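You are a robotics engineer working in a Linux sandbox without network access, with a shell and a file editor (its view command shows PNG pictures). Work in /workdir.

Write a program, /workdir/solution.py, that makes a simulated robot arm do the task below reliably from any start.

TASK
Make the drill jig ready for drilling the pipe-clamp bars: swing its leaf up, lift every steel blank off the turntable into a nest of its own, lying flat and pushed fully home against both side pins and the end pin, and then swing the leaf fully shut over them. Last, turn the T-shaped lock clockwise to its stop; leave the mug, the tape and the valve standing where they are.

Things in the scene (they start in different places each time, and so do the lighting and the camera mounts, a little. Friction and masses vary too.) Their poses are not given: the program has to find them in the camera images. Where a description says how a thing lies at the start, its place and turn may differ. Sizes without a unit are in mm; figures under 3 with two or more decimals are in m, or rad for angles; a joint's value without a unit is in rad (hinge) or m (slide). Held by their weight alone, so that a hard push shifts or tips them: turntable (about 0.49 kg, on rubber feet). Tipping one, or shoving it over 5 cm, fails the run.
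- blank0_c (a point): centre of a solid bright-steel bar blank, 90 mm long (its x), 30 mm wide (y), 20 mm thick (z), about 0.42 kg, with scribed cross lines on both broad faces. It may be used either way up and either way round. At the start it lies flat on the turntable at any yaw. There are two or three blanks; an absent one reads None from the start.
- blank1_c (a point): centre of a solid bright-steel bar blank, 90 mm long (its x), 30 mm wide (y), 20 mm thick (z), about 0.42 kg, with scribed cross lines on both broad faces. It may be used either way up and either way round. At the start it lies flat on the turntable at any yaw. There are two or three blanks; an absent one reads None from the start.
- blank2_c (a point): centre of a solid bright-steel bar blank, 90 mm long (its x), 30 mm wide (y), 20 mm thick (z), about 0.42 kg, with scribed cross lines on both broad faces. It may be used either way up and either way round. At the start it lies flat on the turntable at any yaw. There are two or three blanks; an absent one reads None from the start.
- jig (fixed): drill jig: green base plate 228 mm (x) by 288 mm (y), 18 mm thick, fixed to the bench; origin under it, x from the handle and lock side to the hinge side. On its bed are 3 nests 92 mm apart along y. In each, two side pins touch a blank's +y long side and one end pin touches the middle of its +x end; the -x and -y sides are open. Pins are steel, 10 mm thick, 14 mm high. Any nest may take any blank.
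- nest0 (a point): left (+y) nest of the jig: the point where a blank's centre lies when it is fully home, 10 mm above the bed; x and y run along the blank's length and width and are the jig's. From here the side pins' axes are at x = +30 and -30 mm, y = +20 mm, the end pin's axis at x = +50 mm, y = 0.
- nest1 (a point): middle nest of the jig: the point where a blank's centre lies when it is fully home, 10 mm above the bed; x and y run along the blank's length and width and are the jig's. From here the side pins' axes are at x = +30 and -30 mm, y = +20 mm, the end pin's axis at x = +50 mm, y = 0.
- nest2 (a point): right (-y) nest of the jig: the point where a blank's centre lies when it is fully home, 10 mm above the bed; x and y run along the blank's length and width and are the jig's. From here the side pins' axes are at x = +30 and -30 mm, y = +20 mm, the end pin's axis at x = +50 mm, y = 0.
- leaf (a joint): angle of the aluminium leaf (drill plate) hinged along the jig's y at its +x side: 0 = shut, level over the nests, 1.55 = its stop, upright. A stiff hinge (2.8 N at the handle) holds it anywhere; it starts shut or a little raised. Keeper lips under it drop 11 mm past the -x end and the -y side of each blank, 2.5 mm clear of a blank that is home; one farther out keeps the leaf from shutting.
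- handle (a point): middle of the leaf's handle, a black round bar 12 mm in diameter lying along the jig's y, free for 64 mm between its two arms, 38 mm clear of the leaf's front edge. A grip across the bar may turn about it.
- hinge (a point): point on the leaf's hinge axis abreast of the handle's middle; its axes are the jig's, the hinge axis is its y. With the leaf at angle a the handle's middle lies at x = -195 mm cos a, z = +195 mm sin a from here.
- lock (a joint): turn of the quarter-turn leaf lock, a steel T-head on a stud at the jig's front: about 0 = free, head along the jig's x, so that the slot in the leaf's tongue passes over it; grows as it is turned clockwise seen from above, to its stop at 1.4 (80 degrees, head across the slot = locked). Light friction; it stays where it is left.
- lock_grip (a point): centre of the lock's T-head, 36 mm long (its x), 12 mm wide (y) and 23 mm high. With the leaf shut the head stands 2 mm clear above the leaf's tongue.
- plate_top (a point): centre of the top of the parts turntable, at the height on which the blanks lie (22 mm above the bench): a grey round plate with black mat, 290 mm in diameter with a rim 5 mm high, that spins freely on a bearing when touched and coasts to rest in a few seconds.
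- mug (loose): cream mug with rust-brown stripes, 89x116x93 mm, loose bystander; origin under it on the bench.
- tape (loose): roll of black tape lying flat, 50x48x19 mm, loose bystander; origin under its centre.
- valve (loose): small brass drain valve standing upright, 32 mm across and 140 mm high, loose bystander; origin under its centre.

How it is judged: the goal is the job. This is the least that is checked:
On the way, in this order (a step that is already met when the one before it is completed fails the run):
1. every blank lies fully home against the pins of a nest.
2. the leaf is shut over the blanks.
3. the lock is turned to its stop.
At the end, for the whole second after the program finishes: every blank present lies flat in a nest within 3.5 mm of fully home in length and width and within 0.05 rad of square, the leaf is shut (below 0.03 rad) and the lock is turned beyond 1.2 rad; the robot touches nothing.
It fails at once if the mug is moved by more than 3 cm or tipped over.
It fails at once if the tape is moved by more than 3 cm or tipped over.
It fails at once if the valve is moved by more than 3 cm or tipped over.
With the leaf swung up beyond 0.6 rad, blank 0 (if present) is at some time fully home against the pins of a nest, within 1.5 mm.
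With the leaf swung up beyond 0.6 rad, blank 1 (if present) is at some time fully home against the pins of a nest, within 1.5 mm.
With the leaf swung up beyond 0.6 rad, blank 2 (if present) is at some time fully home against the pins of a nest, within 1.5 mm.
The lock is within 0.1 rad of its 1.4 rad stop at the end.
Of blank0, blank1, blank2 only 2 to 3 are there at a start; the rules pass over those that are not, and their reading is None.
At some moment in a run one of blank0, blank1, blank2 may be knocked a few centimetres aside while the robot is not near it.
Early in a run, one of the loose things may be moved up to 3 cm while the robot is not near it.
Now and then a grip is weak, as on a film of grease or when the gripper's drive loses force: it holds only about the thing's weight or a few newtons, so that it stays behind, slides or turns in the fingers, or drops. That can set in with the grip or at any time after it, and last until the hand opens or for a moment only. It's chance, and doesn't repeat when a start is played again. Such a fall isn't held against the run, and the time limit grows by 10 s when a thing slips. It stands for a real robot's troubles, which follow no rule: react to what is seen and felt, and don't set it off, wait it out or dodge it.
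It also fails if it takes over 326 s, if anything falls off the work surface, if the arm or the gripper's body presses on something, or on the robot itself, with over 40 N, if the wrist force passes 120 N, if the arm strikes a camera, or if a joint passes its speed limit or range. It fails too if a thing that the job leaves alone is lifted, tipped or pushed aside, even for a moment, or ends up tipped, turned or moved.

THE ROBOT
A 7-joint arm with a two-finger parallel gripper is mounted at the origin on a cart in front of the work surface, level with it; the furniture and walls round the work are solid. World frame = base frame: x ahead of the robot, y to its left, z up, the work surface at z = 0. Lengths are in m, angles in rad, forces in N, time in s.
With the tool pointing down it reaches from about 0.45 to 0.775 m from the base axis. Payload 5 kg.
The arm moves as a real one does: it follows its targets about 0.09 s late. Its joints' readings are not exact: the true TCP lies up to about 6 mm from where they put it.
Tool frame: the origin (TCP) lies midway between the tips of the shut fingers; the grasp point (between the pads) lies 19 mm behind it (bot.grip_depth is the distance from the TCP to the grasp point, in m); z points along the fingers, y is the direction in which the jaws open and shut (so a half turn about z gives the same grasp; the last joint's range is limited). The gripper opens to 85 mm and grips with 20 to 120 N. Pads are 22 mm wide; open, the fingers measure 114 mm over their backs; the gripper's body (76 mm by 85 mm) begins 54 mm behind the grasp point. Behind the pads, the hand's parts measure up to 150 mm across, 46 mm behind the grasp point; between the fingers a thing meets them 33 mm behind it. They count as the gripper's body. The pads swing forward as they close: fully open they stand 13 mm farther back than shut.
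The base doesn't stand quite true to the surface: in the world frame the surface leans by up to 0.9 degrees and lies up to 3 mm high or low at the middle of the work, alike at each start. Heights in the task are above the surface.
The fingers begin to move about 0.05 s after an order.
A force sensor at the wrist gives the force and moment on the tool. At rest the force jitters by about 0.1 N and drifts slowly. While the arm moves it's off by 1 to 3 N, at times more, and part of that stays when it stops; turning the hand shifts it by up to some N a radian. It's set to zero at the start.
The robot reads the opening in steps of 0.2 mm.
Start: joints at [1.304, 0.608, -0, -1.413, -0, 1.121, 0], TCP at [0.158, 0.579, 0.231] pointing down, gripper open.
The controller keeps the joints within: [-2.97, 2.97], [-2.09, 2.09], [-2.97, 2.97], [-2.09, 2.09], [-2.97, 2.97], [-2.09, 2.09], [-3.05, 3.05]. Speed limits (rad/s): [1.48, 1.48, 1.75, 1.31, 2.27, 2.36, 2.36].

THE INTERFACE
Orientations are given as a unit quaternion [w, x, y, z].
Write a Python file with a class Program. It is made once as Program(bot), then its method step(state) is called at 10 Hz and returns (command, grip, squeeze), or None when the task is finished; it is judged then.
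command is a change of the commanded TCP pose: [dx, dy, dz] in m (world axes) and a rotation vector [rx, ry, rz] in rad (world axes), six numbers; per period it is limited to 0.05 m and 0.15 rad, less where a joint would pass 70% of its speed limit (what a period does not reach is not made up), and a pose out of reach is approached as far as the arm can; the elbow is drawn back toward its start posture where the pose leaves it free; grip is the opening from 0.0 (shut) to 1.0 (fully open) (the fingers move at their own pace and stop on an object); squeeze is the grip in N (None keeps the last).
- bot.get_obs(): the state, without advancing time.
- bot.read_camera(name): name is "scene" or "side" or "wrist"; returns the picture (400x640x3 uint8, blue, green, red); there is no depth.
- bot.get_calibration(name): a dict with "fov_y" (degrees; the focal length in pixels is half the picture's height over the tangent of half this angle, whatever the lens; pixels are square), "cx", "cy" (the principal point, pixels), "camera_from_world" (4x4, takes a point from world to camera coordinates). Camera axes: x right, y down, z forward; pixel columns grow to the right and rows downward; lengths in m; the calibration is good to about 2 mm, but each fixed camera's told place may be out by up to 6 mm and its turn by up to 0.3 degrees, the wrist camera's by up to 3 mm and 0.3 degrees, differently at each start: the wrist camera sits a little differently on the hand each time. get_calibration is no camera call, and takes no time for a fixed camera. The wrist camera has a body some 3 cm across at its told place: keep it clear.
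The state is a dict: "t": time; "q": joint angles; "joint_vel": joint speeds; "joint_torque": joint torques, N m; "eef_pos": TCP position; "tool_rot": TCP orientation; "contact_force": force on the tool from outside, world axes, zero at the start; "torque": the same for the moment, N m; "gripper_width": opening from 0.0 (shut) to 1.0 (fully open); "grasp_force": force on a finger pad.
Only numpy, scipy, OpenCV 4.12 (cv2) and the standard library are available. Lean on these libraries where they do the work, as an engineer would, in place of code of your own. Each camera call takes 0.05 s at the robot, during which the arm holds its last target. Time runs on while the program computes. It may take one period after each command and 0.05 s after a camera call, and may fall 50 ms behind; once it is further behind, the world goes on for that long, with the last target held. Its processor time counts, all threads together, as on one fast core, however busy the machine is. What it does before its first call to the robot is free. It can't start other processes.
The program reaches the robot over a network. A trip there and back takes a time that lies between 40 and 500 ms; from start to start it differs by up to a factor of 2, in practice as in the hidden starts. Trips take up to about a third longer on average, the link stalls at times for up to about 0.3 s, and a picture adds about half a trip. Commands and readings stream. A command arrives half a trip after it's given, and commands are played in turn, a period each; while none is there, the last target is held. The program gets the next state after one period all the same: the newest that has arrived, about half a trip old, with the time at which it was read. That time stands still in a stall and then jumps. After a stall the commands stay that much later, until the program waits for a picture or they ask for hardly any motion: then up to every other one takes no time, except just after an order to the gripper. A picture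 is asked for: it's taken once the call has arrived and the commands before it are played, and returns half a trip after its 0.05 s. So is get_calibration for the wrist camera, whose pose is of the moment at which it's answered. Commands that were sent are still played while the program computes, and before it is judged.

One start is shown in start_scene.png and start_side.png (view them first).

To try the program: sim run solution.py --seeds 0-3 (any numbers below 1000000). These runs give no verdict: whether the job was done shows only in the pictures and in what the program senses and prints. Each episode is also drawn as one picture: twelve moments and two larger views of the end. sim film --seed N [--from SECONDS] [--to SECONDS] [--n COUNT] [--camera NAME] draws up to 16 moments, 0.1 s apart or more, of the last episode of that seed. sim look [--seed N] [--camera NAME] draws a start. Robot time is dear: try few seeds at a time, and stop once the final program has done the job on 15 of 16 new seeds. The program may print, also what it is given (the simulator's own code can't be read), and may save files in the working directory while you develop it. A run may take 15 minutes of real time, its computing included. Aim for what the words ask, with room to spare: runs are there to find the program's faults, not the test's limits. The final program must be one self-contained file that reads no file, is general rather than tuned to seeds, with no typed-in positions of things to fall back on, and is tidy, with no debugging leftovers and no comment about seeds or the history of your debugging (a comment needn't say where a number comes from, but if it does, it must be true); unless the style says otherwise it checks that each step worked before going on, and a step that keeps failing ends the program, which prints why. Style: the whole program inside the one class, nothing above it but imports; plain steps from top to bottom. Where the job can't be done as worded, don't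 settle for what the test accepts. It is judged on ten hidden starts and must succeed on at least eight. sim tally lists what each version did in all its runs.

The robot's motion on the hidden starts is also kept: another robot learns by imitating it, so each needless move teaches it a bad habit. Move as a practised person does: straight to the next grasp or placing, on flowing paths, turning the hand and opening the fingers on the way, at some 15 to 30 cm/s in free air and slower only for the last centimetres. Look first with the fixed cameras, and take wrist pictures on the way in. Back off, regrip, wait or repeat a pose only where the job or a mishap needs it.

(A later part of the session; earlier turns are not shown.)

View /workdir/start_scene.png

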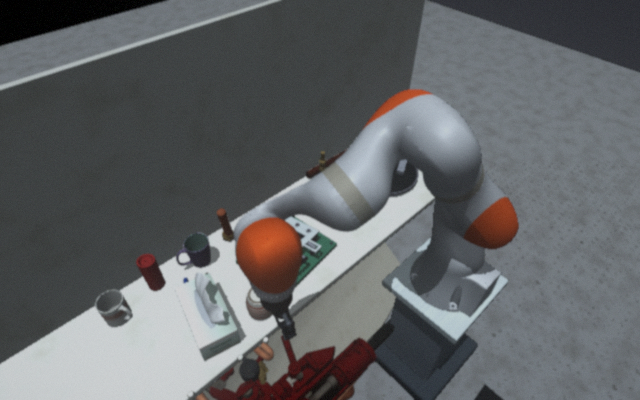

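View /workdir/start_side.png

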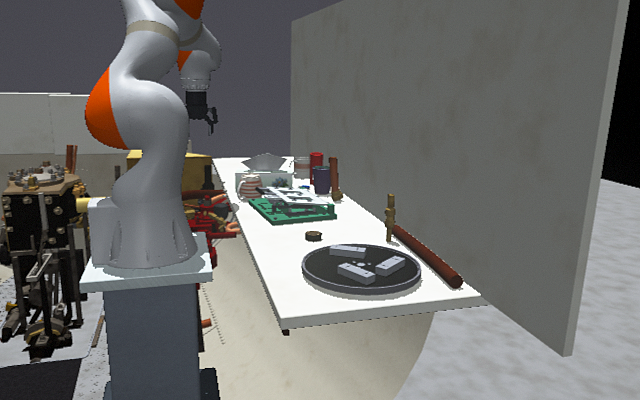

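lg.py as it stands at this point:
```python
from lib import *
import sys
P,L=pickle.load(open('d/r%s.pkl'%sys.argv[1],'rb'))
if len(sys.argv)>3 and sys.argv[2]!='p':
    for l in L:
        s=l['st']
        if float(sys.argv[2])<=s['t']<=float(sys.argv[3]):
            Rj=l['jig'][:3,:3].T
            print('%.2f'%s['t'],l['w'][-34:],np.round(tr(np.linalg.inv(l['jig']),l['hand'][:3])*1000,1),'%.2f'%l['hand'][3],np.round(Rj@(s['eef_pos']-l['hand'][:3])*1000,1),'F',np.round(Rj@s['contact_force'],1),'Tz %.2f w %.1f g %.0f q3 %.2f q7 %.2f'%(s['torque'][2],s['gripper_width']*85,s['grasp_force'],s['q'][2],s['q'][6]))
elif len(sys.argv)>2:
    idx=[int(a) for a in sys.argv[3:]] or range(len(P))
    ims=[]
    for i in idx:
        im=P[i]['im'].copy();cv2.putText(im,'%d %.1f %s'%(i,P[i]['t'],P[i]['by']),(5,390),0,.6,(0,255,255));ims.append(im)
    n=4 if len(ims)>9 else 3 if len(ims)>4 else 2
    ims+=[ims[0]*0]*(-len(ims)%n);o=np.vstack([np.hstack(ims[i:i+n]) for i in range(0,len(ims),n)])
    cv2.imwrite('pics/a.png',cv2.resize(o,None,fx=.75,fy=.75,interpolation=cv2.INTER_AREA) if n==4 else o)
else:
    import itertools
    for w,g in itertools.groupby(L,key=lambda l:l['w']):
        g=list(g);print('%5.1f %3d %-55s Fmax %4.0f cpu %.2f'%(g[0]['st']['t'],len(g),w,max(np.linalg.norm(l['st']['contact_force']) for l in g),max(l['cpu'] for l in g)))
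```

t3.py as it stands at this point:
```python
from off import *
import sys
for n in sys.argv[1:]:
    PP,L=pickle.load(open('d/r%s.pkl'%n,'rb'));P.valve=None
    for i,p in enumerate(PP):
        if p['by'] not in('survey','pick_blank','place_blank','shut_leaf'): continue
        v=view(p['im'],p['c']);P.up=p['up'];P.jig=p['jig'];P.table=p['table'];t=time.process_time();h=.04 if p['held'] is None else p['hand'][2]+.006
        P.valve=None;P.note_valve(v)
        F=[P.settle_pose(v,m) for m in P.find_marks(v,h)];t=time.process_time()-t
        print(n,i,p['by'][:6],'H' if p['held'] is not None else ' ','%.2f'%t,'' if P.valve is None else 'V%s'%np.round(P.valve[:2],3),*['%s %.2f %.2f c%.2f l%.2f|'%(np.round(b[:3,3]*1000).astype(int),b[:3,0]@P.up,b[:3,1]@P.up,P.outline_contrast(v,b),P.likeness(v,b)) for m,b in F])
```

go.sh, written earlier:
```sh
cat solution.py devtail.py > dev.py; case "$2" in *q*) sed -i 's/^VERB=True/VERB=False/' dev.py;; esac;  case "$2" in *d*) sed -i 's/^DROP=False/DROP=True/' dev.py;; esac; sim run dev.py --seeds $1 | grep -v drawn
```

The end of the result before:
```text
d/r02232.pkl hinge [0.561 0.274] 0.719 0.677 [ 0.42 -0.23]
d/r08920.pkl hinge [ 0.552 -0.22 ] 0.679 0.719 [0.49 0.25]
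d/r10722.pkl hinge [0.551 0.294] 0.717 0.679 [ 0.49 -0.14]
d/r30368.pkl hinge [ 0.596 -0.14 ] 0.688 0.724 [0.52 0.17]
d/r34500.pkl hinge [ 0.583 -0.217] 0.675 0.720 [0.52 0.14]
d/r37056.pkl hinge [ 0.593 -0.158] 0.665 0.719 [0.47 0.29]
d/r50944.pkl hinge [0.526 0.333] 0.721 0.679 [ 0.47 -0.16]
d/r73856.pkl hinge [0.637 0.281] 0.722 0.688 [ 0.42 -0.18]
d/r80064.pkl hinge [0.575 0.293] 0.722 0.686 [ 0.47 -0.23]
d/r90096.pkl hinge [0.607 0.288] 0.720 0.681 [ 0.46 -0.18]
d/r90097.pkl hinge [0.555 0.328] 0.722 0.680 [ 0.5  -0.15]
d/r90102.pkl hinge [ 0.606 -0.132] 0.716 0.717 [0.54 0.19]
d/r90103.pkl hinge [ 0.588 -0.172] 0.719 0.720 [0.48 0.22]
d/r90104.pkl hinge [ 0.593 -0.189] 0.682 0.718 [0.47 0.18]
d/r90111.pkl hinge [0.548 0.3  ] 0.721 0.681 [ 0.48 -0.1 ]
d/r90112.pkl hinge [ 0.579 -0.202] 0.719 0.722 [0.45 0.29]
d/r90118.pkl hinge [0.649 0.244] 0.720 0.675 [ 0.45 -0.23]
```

```bash
cd /workdir && sh go.sh 23-25
```

```text
seed 23: ran (90.62 s, 1.48 s of it while the program computed)
  peaks (forces smoothed over 0.04 s; joint_speed as a share of its limit): {'wrist_N': 51.55, 'joint_speed': 0.54}
  printed:
       4.1 leaf 0.346 (thought 0.000)
       9.5 leaf 1.502 (thought 1.520)
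       18.4 held True [-0.   0.  -4.5] [-0.   0.1 -4.6]
       21.4 nest 0 err 0.07
       29.0 held True [ 0.   0.  -4.5] [-0.2  0.1 -4.3]
       31.9 nest 0 err 0.08
       31.9 nest 1 err 0.13
       38.8 held True [-0.  -0.  -4.5] [-0.2  0.1 -4.3]
       42.3 nest 2 err 0.12
       42.3 nest 0 err 0.13
    A blank is not where it was; looking for it.
       45.1 nest 0 err 0.64
    The hand has bumped into something; rising.
       53.9 held False [-33.   -0.   -4.5] [-33.   -0.   -4.5]
    The blank is not square in the fingers; setting it down.
       57.2 nest 1 err 15.88
       57.2 nest 0 err 0.13
       57.2 nest 2 err 0.23
    The blank is not home yet; taking it again.
       58.5 nest 1 err 16.30
       58.5 nest 2 err 0.50
       58.5 nest 0 err 0.45
       63.5 held True [-0.  -0.  -4.5] [-0.1  0.1 -4.4]
       66.4 nest 0 err 0.13
       66.4 nest 1 err 2.19
       66.4 nest 2 err 0.17
    The blank is not home yet; taking it again.
       67.4 nest 1 err 2.50
       67.4 nest 2 err 0.48
       67.4 nest 0 err 0.34
       72.7 held True [-7.  -0.  -4.5] [-7.2  0.1 -4.3]
       75.7 nest 0 err 0.08
       75.7 nest 1 err 0.07
       75.7 nest 2 err 0.24
       77.8 leaf 1.510 (thought 1.502)
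       77.8 nest 0 err 0.25
       77.8 nest 1 err 0.23
       77.8 nest 2 err 0.21
       77.8 lock 0.040
       84.2 leaf -0.006 (thought 0.005)
       84.2 lock 0.060
       89.0 lock 1.400
    Done: 3 blanks home, leaf shut and locked.
    log 40928
seed 24: ran (75.73 s, 1.08 s of it while the program computed)
  peaks (forces smoothed over 0.04 s; joint_speed as a share of its limit): {'wrist_N': 50.38, 'joint_speed': 0.56}
  printed:
       2.8 leaf 0.154 (thought 0.000)
       8.6 leaf 1.514 (thought 1.520)
       17.1 held True [ 0.   0.  -4.5] [-0.3 -0.  -4.1]
       20.2 nest 0 err 0.09
       27.7 held True [-0.   0.  -4.5] [ 0.   0.  -4.4]
       31.3 nest 0 err 0.10
       31.3 nest 1 err 0.10
       38.8 held True [-0.   0.  -4.5] [-0.1  0.  -4.5]
       41.8 nest 0 err 0.04
       41.8 nest 2 err 0.06
       43.2 nest 2 err 0.37
       43.2 nest 0 err 0.34
    There is no room for the fingers beside a blank; drawing it clear.
       48.9 nest 2 err 0.29
       48.9 nest 0 err 0.32
       54.1 held True [-0.   0.  -4.5] [-0.7  0.  -4.3]
       57.5 nest 0 err 0.13
       57.5 nest 2 err 0.13
       57.5 nest 1 err 0.05
       59.6 leaf 1.514 (thought 1.514)
       59.6 nest 1 err 0.14
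       59.6 nest 2 err 0.04
       59.6 lock 0.000
       66.1 leaf -0.002 (thought 0.000)
       66.1 lock -0.050
       70.0 lock 1.250
    The lock stayed at 1.25 rad; turning it again.
       74.0 lock 1.410
    Done: 3 blanks home, leaf shut and locked.
    log 93552
seed 25: ran (56.68 s, 0.86 s of it while the program computed)
  peaks (forces smoothed over 0.04 s; joint_speed as a share of its limit): {'wrist_N': 60.31, 'joint_speed': 0.54}
  printed:
       4.1 leaf 0.202 (thought 0.000)
       9.8 leaf 1.510 (thought 1.520)
       17.5 held True [ 0.   0.  -4.5] [-0.3  0.  -4.3]
       20.4 nest 0 err 0.11
       27.0 held True [ 0.  -0.  -4.5] [-0.2  0.1 -4.6]
       30.0 nest 1 err 0.13
       30.0 nest 0 err 0.05
       37.2 held True [ 0.  -0.  -4.5] [-0.   0.1 -4.1]
       40.5 nest 2 err 0.28
       40.5 nest 0 err 0.11
       40.5 nest 1 err 0.10
       42.7 leaf 1.514 (thought 1.510)
       42.7 nest 2 err 0.42
       42.7 nest 0 err 0.26
       42.7 nest 1 err 0.43
       42.7 lock 0.070
       49.8 leaf -0.006 (thought -0.035)
       49.8 lock 0.040
       55.0 lock 1.420
    Done: 3 blanks home, leaf shut and locked.
    log 76376
3 run
```

```bash
cd /workdir && python3 lg.py 40928 | awk '$1>41' | grep -v look/hold; python3 lg.py 40928 p 13 14 15 16 17 18 19 20 21 22 23 24; cp pics/a.png pics/b.png; python3 lg.py 93552 | grep -v look/hold | awk '$1<12 || $1>57'; python3 lg.py 93552 66 74; python3 lg.py 76376 p 6 9 12; cp pics/a.png pics/c.png; python3 t3.py 76376; python3 lg.py 93552 p 2 3 14 15 18 19 20 21; sim film --seed 24 --from 6.5 --to 9 --n 4 --camera side
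```

View /workdir/pics/b.png

View /workdir/pics/a.png

View /workdir/pics/c.png

```text
 41.2  10 load_blanks/place_blank/follow                          Fmax    3 cpu 0.00
 42.3  10 load_blanks/pick_blank/travel/follow                    Fmax    3 cpu 0.23
 43.9   9 load_blanks/pick_blank/survey                           Fmax    3 cpu 0.03
 45.1   9 load_blanks/pick_blank/travel/follow                    Fmax    5 cpu 0.09
 46.3   8 load_blanks/pick_blank/descend/descend/follow           Fmax    3 cpu 0.20
 47.5  28 load_blanks/pick_blank/descend/follow                   Fmax    2 cpu 0.00
 50.2   5 load_blanks/pick_blank/grip/hold                        Fmax    6 cpu 0.00
 50.8  10 load_blanks/pick_blank/take/follow                      Fmax   31 cpu 0.00
 51.8  20 load_blanks/place_blank/travel/follow                   Fmax   48 cpu 0.07
 53.9  17 load_blanks/place_blank/set_down/follow                 Fmax    5 cpu 0.07
 55.8   3 load_blanks/place_blank/release/hold                    Fmax   33 cpu 0.00
 56.1  10 load_blanks/place_blank/follow                          Fmax    3 cpu 0.00
 57.2   7 load_blanks/pick_blank/travel/follow                    Fmax    2 cpu 0.14
 58.5   8 load_blanks/pick_blank/descend/descend/follow           Fmax    3 cpu 0.06
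 59.4  28 load_blanks/pick_blank/descend/follow                   Fmax    2 cpu 0.00
 62.2   5 load_blanks/pick_blank/grip/hold                        Fmax    5 cpu 0.00
 62.7   6 load_blanks/place_blank/travel/follow                   Fmax    6 cpu 0.07
 63.5   8 load_blanks/place_blank/seat/follow                     Fmax    5 cpu 0.06
 64.5   5 load_blanks/place_blank/seat                            Fmax   10 cpu 0.00
 65.0   1 load_blanks/place_blank/seat/hold                       Fmax   11 cpu 0.00
 65.1   2 load_blanks/place_blank/release/hold                    Fmax    6 cpu 0.00
 65.3  10 load_blanks/place_blank/follow                          Fmax    3 cpu 0.00
 66.4   7 load_blanks/pick_blank/travel/follow                    Fmax    2 cpu 0.11
 67.4   8 load_blanks/pick_blank/descend/descend/follow           Fmax    3 cpu 0.20
 68.7  28 load_blanks/pick_blank/descend/follow                   Fmax    2 cpu 0.00
 71.4   5 load_blanks/pick_blank/grip/hold                        Fmax    5 cpu 0.00
 72.0   6 load_blanks/place_blank/travel/follow                   Fmax    6 cpu 0.05
 72.7  11 load_blanks/place_blank/seat/follow                     Fmax    5 cpu 0.05
 74.1   2 load_blanks/place_blank/seat                            Fmax    9 cpu 0.00
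 74.2   1 load_blanks/place_blank/seat/hold                       Fmax    9 cpu 0.00
 74.3   2 load_blanks/place_blank/release/hold                    Fmax    6 cpu 0.00
 74.5  10 load_blanks/place_blank/follow                          Fmax    4 cpu 0.00
 75.7  18 shut_leaf/travel/follow                                 Fmax    4 cpu 0.11
 77.8   7 shut_leaf/swing_leaf/descend/follow                     Fmax    3 cpu 0.13
 78.9   5 shut_leaf/swing_leaf/grip/hold                          Fmax    2 cpu 0.00
 79.4  26 shut_leaf/swing_leaf                                    Fmax    7 cpu 0.00
 82.0   3 shut_leaf/swing_leaf/release/hold                       Fmax   53 cpu 0.00
 82.3  18 shut_leaf/travel/follow                                 Fmax    4 cpu 0.01
 84.2   8 turn_lock/descend/follow                                Fmax    4 cpu 0.13
 85.3   4 turn_lock/grip/hold                                     Fmax   12 cpu 0.00
 85.7  21 turn_lock/twist                                         Fmax   10 cpu 0.00
 87.8   3 turn_lock/release/hold                                  Fmax    2 cpu 0.00
 88.1   8 turn_lock/follow                                        Fmax    4 cpu 0.00
 89.0   1                                                         Fmax    1 cpu 0.07
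  0.0  24 first_look_at_jig/follow                                Fmax    4 cpu 0.07
  2.8  15 open_leaf/swing_leaf/descend/follow                     Fmax    3 cpu 0.11
  4.6   4 open_leaf/swing_leaf/grip/hold                          Fmax   19 cpu 0.00
  5.0  23 open_leaf/swing_leaf                                    Fmax   25 cpu 0.00
  7.3   5 open_leaf/swing_leaf/release/hold                       Fmax    6 cpu 0.00
  7.8   7 open_leaf/follow                                        Fmax    3 cpu 0.00
  8.6  27 survey                                                  Fmax    3 cpu 0.09
 11.8  12 load_blanks/pick_blank/travel/follow                    Fmax    3 cpu 0.09
 57.5  18 shut_leaf/travel/follow                                 Fmax    4 cpu 0.11
 59.6   7 shut_leaf/swing_leaf/descend/follow                     Fmax    2 cpu 0.24
 60.8   4 shut_leaf/swing_leaf/grip/hold                          Fmax    8 cpu 0.00
 61.2  27 shut_leaf/swing_leaf                                    Fmax    8 cpu 0.00
 63.9   3 shut_leaf/swing_leaf/release/hold                       Fmax   57 cpu 0.00
 64.2  18 shut_leaf/travel/follow                                 Fmax    3 cpu 0.00
 66.1   8 turn_lock/descend/follow                                Fmax    3 cpu 0.12
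 67.1   4 turn_lock/grip/hold                                     Fmax    5 cpu 0.00
 67.5  13 turn_lock/twist                                         Fmax    7 cpu 0.00
 68.8   3 turn_lock/release/hold                                  Fmax    8 cpu 0.00
 69.2   8 turn_lock/follow                                        Fmax    4 cpu 0.00
 70.0   8 turn_lock/descend/follow                                Fmax    3 cpu 0.05
 71.0   4 turn_lock/grip/hold                                     Fmax    6 cpu 0.00
 71.4  12 turn_lock/twist                                         Fmax    8 cpu 0.00
 72.6   5 turn_lock/release/hold                                  Fmax    6 cpu 0.00
 73.1   8 turn_lock/follow                                        Fmax    3 cpu 0.00
 74.0   1                                                         Fmax    1 cpu 0.04
66.07 turn_lock/descend/follow [-77.5 -44.5 132.5] 0.01 [-0.2  0.5  3.7] F [-0.1  0.1  0.5] Tz -0.01 w 38.0 g 0 q3 -0.32 q7 0.10
66.45 turn_lock/descend/follow [-77.1 -44.9 119.1] 0.03 [-0.4  0.7 16.8] F [-0.1  0.3  0.9] Tz -0.01 w 37.5 g 0 q3 -0.31 q7 0.11
66.55 turn_lock/descend/follow [-77.  -45.4  96. ] 0.04 [-0.3  1.  36.5] F [-0.2  0.7  2.5] Tz -0.01 w 35.9 g 0 q3 -0.29 q7 0.11
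66.65 turn_lock/descend/follow [-77.  -45.7  75.8] 0.04 [ 0.1  0.9 45. ] F [-0.1  0.2  2.4] Tz -0.01 w 35.9 g 0 q3 -0.27 q7 0.09
66.74 turn_lock/descend/follow [-77.  -45.9  64.3] 0.04 [ 0.3  0.7 37.9] F [-0.4  0.8 -0.1] Tz 0.01 w 35.9 g 0 q3 -0.25 q7 0.07
66.84 turn_lock/descend/follow [-77.  -46.   58.6] 0.04 [ 0.1  0.4 23.1] F [-0.9  0.9 -2.5] Tz -0.00 w 35.9 g 0 q3 -0.23 q7 0.07
66.94 turn_lock/descend/follow [-77.  -46.   56.3] 0.04 [-0.1  0.1 11.4] F [-0.1  0.1 -1.5] Tz -0.03 w 35.9 g 0 q3 -0.22 q7 0.07
67.05 turn_lock/descend/follow [-77.  -46.   55.8] 0.04 [-0.1  0.   4.1] F [ 0.2  0.2 -0.9] Tz 0.01 w 35.9 g 0 q3 -0.20 q7 0.07
67.14 turn_lock/grip/hold [-77.  -46.   55.8] 0.04 [-0.1 -0.   1.2] F [ 0.1  0.3 -0.6] Tz 0.00 w 35.9 g 0 q3 -0.20 q7 0.08
67.25 turn_lock/grip/hold [-77.  -46.   55.8] 0.04 [-0.1 -0.   0.1] F [-0.6 -0.3 -0.3] Tz 0.01 w 35.5 g 0 q3 -0.19 q7 0.08
67.34 turn_lock/grip/hold [-77.  -46.   55.8] 0.04 [-0.  0. -0.] F [-0.4 -0.2  0.1] Tz 0.00 w 22.9 g 0 q3 -0.18 q7 0.09
67.44 turn_lock/grip/hold [-77.  -46.   55.8] 0.04 [ 0.  -0.1  0. ] F [-1.8 -1.   4.7] Tz -0.41 w 11.8 g 28 q3 -0.18 q7 0.09
67.54 turn_lock/twist [-77.1 -46.1  55.8] 0.03 [ 0.  -0.1  0.1] F [-1.2 -1.4  3.8] Tz -0.42 w 11.8 g 28 q3 -0.17 q7 0.10
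67.62 turn_lock/twist [-77.1 -46.1  55.8] -0.00 [ 0.1 -0.   0.1] F [-1.6 -1.4  4.1] Tz -0.41 w 11.8 g 28 q3 -0.17 q7 0.10
67.75 turn_lock/twist [-77.1 -46.1  55.8] -0.08 [ 0.1 -0.   0.1] F [-0.6 -1.1  3.2] Tz -0.28 w 11.8 g 24 q3 -0.16 q7 0.11
67.84 turn_lock/twist [-77.1 -46.1  55.8] -0.19 [ 0.1 -0.   0.1] F [0.6 0.1 1.4] Tz -0.08 w 11.4 g 24 q3 -0.16 q7 0.14
67.94 turn_lock/twist [-77.1 -46.1  55.8] -0.31 [ 0.1 -0.   0.1] F [ 1.2 -0.4  1.7] Tz 0.07 w 11.4 g 24 q3 -0.17 q7 0.19
68.05 turn_lock/twist [-77.  -46.1  55.8] -0.43 [0.1 0.  0.1] F [0.7 1.4 0.5] Tz 0.07 w 11.4 g 24 q3 -0.19 q7 0.28
68.14 turn_lock/twist [-77.  -46.   55.8] -0.55 [0.1 0.1 0. ] F [0.6 2.5 0.1] Tz 0.05 w 11.4 g 24 q3 -0.21 q7 0.37
68.23 turn_lock/twist [-77.  -46.   55.8] -0.67 [0.1 0.1 0. ] F [0.6 3.  0.1] Tz 0.07 w 11.4 g 24 q3 -0.23 q7 0.46
68.35 turn_lock/twist [-77.  -45.9  55.8] -0.78 [0.1 0.1 0. ] F [ 1.2  3.8 -0.9] Tz 0.06 w 11.4 g 24 q3 -0.25 q7 0.58
68.44 turn_lock/twist [-77.  -45.9  55.8] -0.90 [0.1 0.2 0. ] F [ 2.2  4.7 -1.8] Tz 0.05 w 11.4 g 24 q3 -0.27 q7 0.67
68.55 turn_lock/twist [-76.9 -45.8  55.8] -1.02 [0.1 0.2 0. ] F [ 2.3  4.9 -2.4] Tz 0.05 w 11.4 g 24 q3 -0.29 q7 0.78
68.64 turn_lock/twist [-76.9 -45.7  55.8] -1.14 [0.1 0.2 0. ] F [ 2.3  4.6 -3.2] Tz 0.07 w 11.4 g 24 q3 -0.31 q7 0.88
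68.73 turn_lock/twist [-76.9 -45.7  55.8] -1.25 [0.1 0.2 0. ] F [ 2.6  5.3 -3.9] Tz 0.10 w 11.4 g 24 q3 -0.33 q7 0.97
68.85 turn_lock/release/hold [-76.9 -45.7  55.8] -1.25 [0.1 0.2 0. ] F [ 3.6  5.5 -4.1] Tz 0.07 w 11.4 g 24 q3 -0.35 q7 1.09
68.94 turn_lock/release/hold [-76.9 -45.7  55.8] -1.25 [ 0.2  0.3 -0. ] F [ 3.7  4.4 -4.1] Tz 0.06 w 11.4 g 24 q3 -0.36 q7 1.18
69.04 turn_lock/release/hold [-76.9 -45.7  55.8] -1.25 [-0.   0.1 -0. ] F [ 0.2  0.4 -0.2] Tz -0.01 w 22.2 g 0 q3 -0.36 q7 1.23
69.15 turn_lock/follow [-76.9 -45.6  59.5] -1.25 [-0.  -0.  -3.7] F [ 0.   0.6 -0.1] Tz -0.01 w 33.9 g 0 q3 -0.35 q7 1.24
69.24 turn_lock/follow [-76.8 -45.4  72.9] -1.25 [ -0.   -0.3 -17.1] F [ 0.3  0.2 -0.5] Tz -0.01 w 34.1 g 0 q3 -0.34 q7 1.25
69.35 turn_lock/follow [-76.8 -45.   96.1] -1.25 [ -0.1  -0.6 -37.6] F [-0.3 -0.  -2.5] Tz 0.00 w 34.1 g 0 q3 -0.32 q7 1.26
69.45 turn_lock/follow [-76.8 -44.7 116.1] -1.25 [ -0.2  -0.8 -47.5] F [-0.8 -0.6 -3.8] Tz -0.00 w 34.1 g 0 q3 -0.32 q7 1.28
69.54 turn_lock/follow [-76.8 -44.5 127.4] -1.25 [ -0.1  -0.5 -41.2] F [ 0.1  0.2 -1. ] Tz -0.03 w 34.1 g 0 q3 -0.32 q7 1.30
69.63 turn_lock/follow [-76.8 -44.5 133.1] -1.25 [  0.1  -0.3 -27.5] F [0.2 0.7 0.3] Tz 0.01 w 34.1 g 0 q3 -0.33 q7 1.32
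69.74 turn_lock/follow [-76.8 -44.4 135.3] -1.25 [  0.2  -0.1 -13.1] F [0.2 0.1 1.3] Tz 0.01 w 34.1 g 0 q3 -0.32 q7 1.33
69.84 turn_lock/follow [-76.8 -44.4 135.8] -1.25 [ 0.1  0.  -5.4] F [-0.   0.1  0.8] Tz -0.01 w 34.1 g 0 q3 -0.32 q7 1.34
69.94 turn_lock/look_at_lock/look/hold [-76.8 -44.4 135.8] -1.25 [ 0.1  0.  -1.6] F [ 0.5  0.2 -0. ] Tz -0.01 w 34.1 g 0 q3 -0.31 q7 1.35
70.05 turn_lock/descend/follow [-76.4 -44.5 132.3] -1.25 [0.1 0.2 3.5] F [0.5 0.5 0.1] Tz -0.01 w 34.1 g 0 q3 -0.30 q7 1.36
70.34 turn_lock/descend/follow [-76.7 -45.  118.9] -1.25 [ 0.4  0.7 16.8] F [0.3 0.8 0.6] Tz -0.02 w 34.5 g 0 q3 -0.28 q7 1.37
70.44 turn_lock/descend/follow [-76.9 -45.4  95.9] -1.25 [ 0.7  1.  36.4] F [-0.1  0.4  2.5] Tz -0.00 w 35.9 g 0 q3 -0.27 q7 1.37
70.54 turn_lock/descend/follow [-77.  -45.7  75.7] -1.25 [ 0.6  0.9 44.9] F [-0.3 -0.3  3.2] Tz -0.01 w 35.9 g 0 q3 -0.26 q7 1.38
70.63 turn_lock/descend/follow [-77.1 -45.9  64.3] -1.25 [ 0.5  0.7 37.7] F [ 0.   0.6 -0.5] Tz 0.00 w 35.9 g 0 q3 -0.24 q7 1.37
70.73 turn_lock/descend/follow [-77.1 -46.   58.6] -1.25 [ 0.2  0.4 23. ] F [-0.7 -0.1 -1.9] Tz 0.01 w 35.9 g 0 q3 -0.23 q7 1.37
70.83 turn_lock/descend/follow [-77.1 -46.   56.3] -1.25 [-0.1  0.1 11.4] F [-0.1  0.5 -1.6] Tz 0.00 w 35.9 g 0 q3 -0.21 q7 1.37
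70.93 turn_lock/descend/follow [-77.1 -46.   55.8] -1.25 [-0.1  0.   4.5] F [-0.1 -0.1 -0.8] Tz -0.01 w 35.9 g 0 q3 -0.20 q7 1.37
71.03 turn_lock/grip/hold [-77.1 -46.   55.8] -1.25 [-0.1 -0.   1.2] F [ 0.   0.3 -0.7] Tz -0.01 w 35.9 g 0 q3 -0.19 q7 1.38
71.14 turn_lock/grip/hold [-77.1 -46.   55.8] -1.25 [-0.1 -0.   0.1] F [0.1 0.1 0.1] Tz -0.00 w 35.9 g 0 q3 -0.18 q7 1.38
71.23 turn_lock/grip/hold [-77.1 -46.   55.8] -1.25 [-0.  0. -0.] F [0.1 0.3 0. ] Tz -0.01 w 24.1 g 0 q3 -0.18 q7 1.39
71.34 turn_lock/grip/hold [-77.1 -46.   55.8] -1.25 [0.8 0.1 0.2] F [ 6.1  1.2 -1.2] Tz 0.02 w 11.2 g 32 q3 -0.17 q7 1.39
71.43 turn_lock/twist [-77.  -46.   55.8] -1.26 [0.6 0.1 0.2] F [ 7.6  1.1 -1.1] Tz 0.04 w 11.2 g 32 q3 -0.17 q7 1.40
71.53 turn_lock/twist [-76.9 -46.   55.8] -1.29 [0.5 0.1 0.2] F [ 7.5  0.6 -0.9] Tz 0.01 w 11.2 g 32 q3 -0.16 q7 1.40
71.64 turn_lock/twist [-76.8 -46.   55.8] -1.33 [0.4 0.1 0.2] F [ 6.6  0.7 -0.1] Tz 0.05 w 11.2 g 32 q3 -0.16 q7 1.42
71.73 turn_lock/twist [-76.7 -46.   55.8] -1.36 [0.3 0.1 0.2] F [5.4 0.6 1.2] Tz 0.05 w 11.2 g 33 q3 -0.16 q7 1.44
71.83 turn_lock/twist [-76.7 -46.   55.8] -1.37 [0.3 0.1 0.2] F [4.7 0.6 1.7] Tz 0.04 w 11.2 g 33 q3 -0.16 q7 1.47
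71.93 turn_lock/twist [-76.6 -46.   55.8] -1.39 [0.3 0.1 0.2] F [3.7 1.  1.8] Tz 0.03 w 11.2 g 33 q3 -0.16 q7 1.50
72.03 turn_lock/twist [-76.6 -46.   55.8] -1.40 [0.3 0.1 0.2] F [3.2 0.7 2.2] Tz 0.05 w 11.2 g 33 q3 -0.16 q7 1.52
72.14 turn_lock/twist [-76.5 -46.   55.8] -1.41 [0.3 0.1 0.2] F [3.  0.9 2.3] Tz 0.05 w 11.2 g 33 q3 -0.16 q7 1.53
72.24 turn_lock/twist [-76.5 -46.   55.8] -1.42 [0.3 0.1 0.2] F [2.5 0.9 2.8] Tz 0.05 w 11.2 g 33 q3 -0.15 q7 1.55
72.33 turn_lock/twist [-76.5 -46.   55.8] -1.43 [0.2 0.1 0.2] F [2.4 0.3 4.2] Tz 0.05 w 11.2 g 33 q3 -0.15 q7 1.56
72.34 turn_lock/twist [-76.5 -46.   55.8] -1.45 [0.2 0.1 0.2] F [2.4 0.3 3.8] Tz 0.05 w 11.2 g 33 q3 -0.15 q7 1.56
72.34 turn_lock/twist [-76.5 -46.   55.8] -1.46 [0.2 0.1 0.2] F [2.4 0.3 3.8] Tz 0.05 w 11.2 g 33 q3 -0.15 q7 1.56
72.64 turn_lock/release/hold [-76.5 -46.   55.8] -1.46 [0.3 0.  0.2] F [ 2.2 -0.7  4.3] Tz 0.46 w 11.2 g 34 q3 -0.15 q7 1.58
72.73 turn_lock/release/hold [-76.5 -46.   55.8] -1.46 [0.2 0.1 0.2] F [ 2.3 -0.1  4.7] Tz 0.59 w 11.2 g 36 q3 -0.15 q7 1.59
72.84 turn_lock/release/hold [-76.5 -46.   55.8] -1.46 [0.3 0.1 0.2] F [ 1.6 -0.3  5.4] Tz 0.80 w 11.2 g 40 q3 -0.14 q7 1.61
72.93 turn_lock/release/hold [-76.5 -46.   55.8] -1.46 [0.3 0.1 0.2] F [ 1.7 -0.5  5.8] Tz 0.97 w 11.2 g 44 q3 -0.14 q7 1.62
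73.03 turn_lock/release/hold [-76.5 -46.   55.8] -1.46 [0. 0. 0.] F [ 0.7 -0.  -0.3] Tz -0.04 w 23.3 g 0 q3 -0.14 q7 1.63
73.13 turn_lock/follow [-76.4 -45.9  59.5] -1.46 [-0.  -0.  -3.7] F [0.5 0.  0.2] Tz -0.02 w 33.9 g 0 q3 -0.13 q7 1.63
73.24 turn_lock/follow [-76.4 -45.7  72.9] -1.46 [ -0.1  -0.2 -17.2] F [0.6 0.3 0.1] Tz -0.02 w 34.1 g 0 q3 -0.13 q7 1.63
73.34 turn_lock/follow [-76.3 -45.4  96.1] -1.46 [ -0.2  -0.6 -40.3] F [0.3 0.3 0. ] Tz -0.01 w 34.1 g 0 q3 -0.12 q7 1.64
73.43 turn_lock/follow [-76.2 -45.1 116.1] -1.46 [ -0.4  -0.9 -60.3] F [ 0.6  0.3 -0.8] Tz -0.00 w 34.1 g 0 q3 -0.12 q7 1.64
73.53 turn_lock/follow [-76.1 -44.9 127.4] -1.46 [ -0.4  -1.  -68.9] F [ 0.4  0.2 -2.6] Tz -0.00 w 34.1 g 0 q3 -0.12 q7 1.65
73.63 turn_lock/follow [-76.1 -44.8 133.1] -1.46 [ -0.5  -1.  -64.5] F [ 0.1  0.5 -3.2] Tz -0.01 w 34.1 g 0 q3 -0.12 q7 1.65
73.73 turn_lock/follow [-76.1 -44.8 135.3] -1.46 [ -0.3  -0.6 -47.2] F [-0.3 -0.4 -0.6] Tz -0.02 w 34.1 g 0 q3 -0.12 q7 1.66
73.83 turn_lock/follow [-76.1 -44.8 135.8] -1.46 [  0.   -0.3 -27. ] F [0.2 0.8 2. ] Tz 0.01 w 34.1 g 0 q3 -0.12 q7 1.67
73.93 turn_lock/look_at_lock/look/hold [-76.1 -44.8 135.8] -1.46 [  0.1  -0.1 -12.7] F [-0.2 -0.1  1.7] Tz 0.00 w 34.1 g 0 q3 -0.12 q7 1.67
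76376 4 survey   0.04 V[ 0.653 -0.013] [542  80  35] 0.00 -0.00 c1.00 l1.00| [430  87  34] 0.00 0.00 c1.00 l1.00| [477 191  35] 0.00 -0.00 c1.00 l1.00|
76376 5 pick_b   0.02 V[ 0.653 -0.014] [542  80  36] 0.00 -0.00 c1.00 l1.00| [430  87  35] -0.00 0.00 c1.00 l0.87|
76376 6 place_ H 0.02  [ 475 -354   46] -0.00 0.00 c0.84 l0.85|
76376 7 place_   0.02  [ 479 -351   28] 0.00 -0.00 c0.95 l0.88|
76376 8 pick_b   0.02  [428  88  35] -0.00 -0.00 c1.00 l1.00| [476 192  36] -0.00 -0.00 c1.00 l1.00|
76376 9 place_ H 0.28  [ 480 -263   47] 0.00 -0.00 c0.79 l0.90| [ 479 -351   27] 0.00 0.00 c0.76 l0.78|
76376 10 place_   0.02  [ 484 -259   28] -0.00 0.00 c0.98 l0.91| [ 479 -351   28] -0.00 0.00 c0.88 l0.87|
76376 11 pick_b   0.01  [427  87  35] -0.00 0.00 c0.98 l1.00|
76376 12 place_ H 0.14  [ 484 -259   28] 0.00 0.00 c0.77 l0.88| [ 485 -171   47] -0.00 0.00 c0.85 l0.86|
76376 13 place_   0.03  [ 489 -168   29] 0.00 -0.00 c0.98 l0.88| [ 478 -351   28] -0.00 0.00 c0.86 l0.85| [ 484 -259   28] -0.00 -0.00 c0.98 l0.77|
76376 14 shut_l   0.05  [ 490 -164   29] 0.00 -0.00 c0.99 l0.89| [ 480 -348   28] 0.00 -0.00 c0.94 l0.88| [ 485 -256   28] -0.00 -0.00 c1.00 l0.86|
76376 15 shut_l   0.02 
picture: /workdir/pics/part_8_24.png
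```

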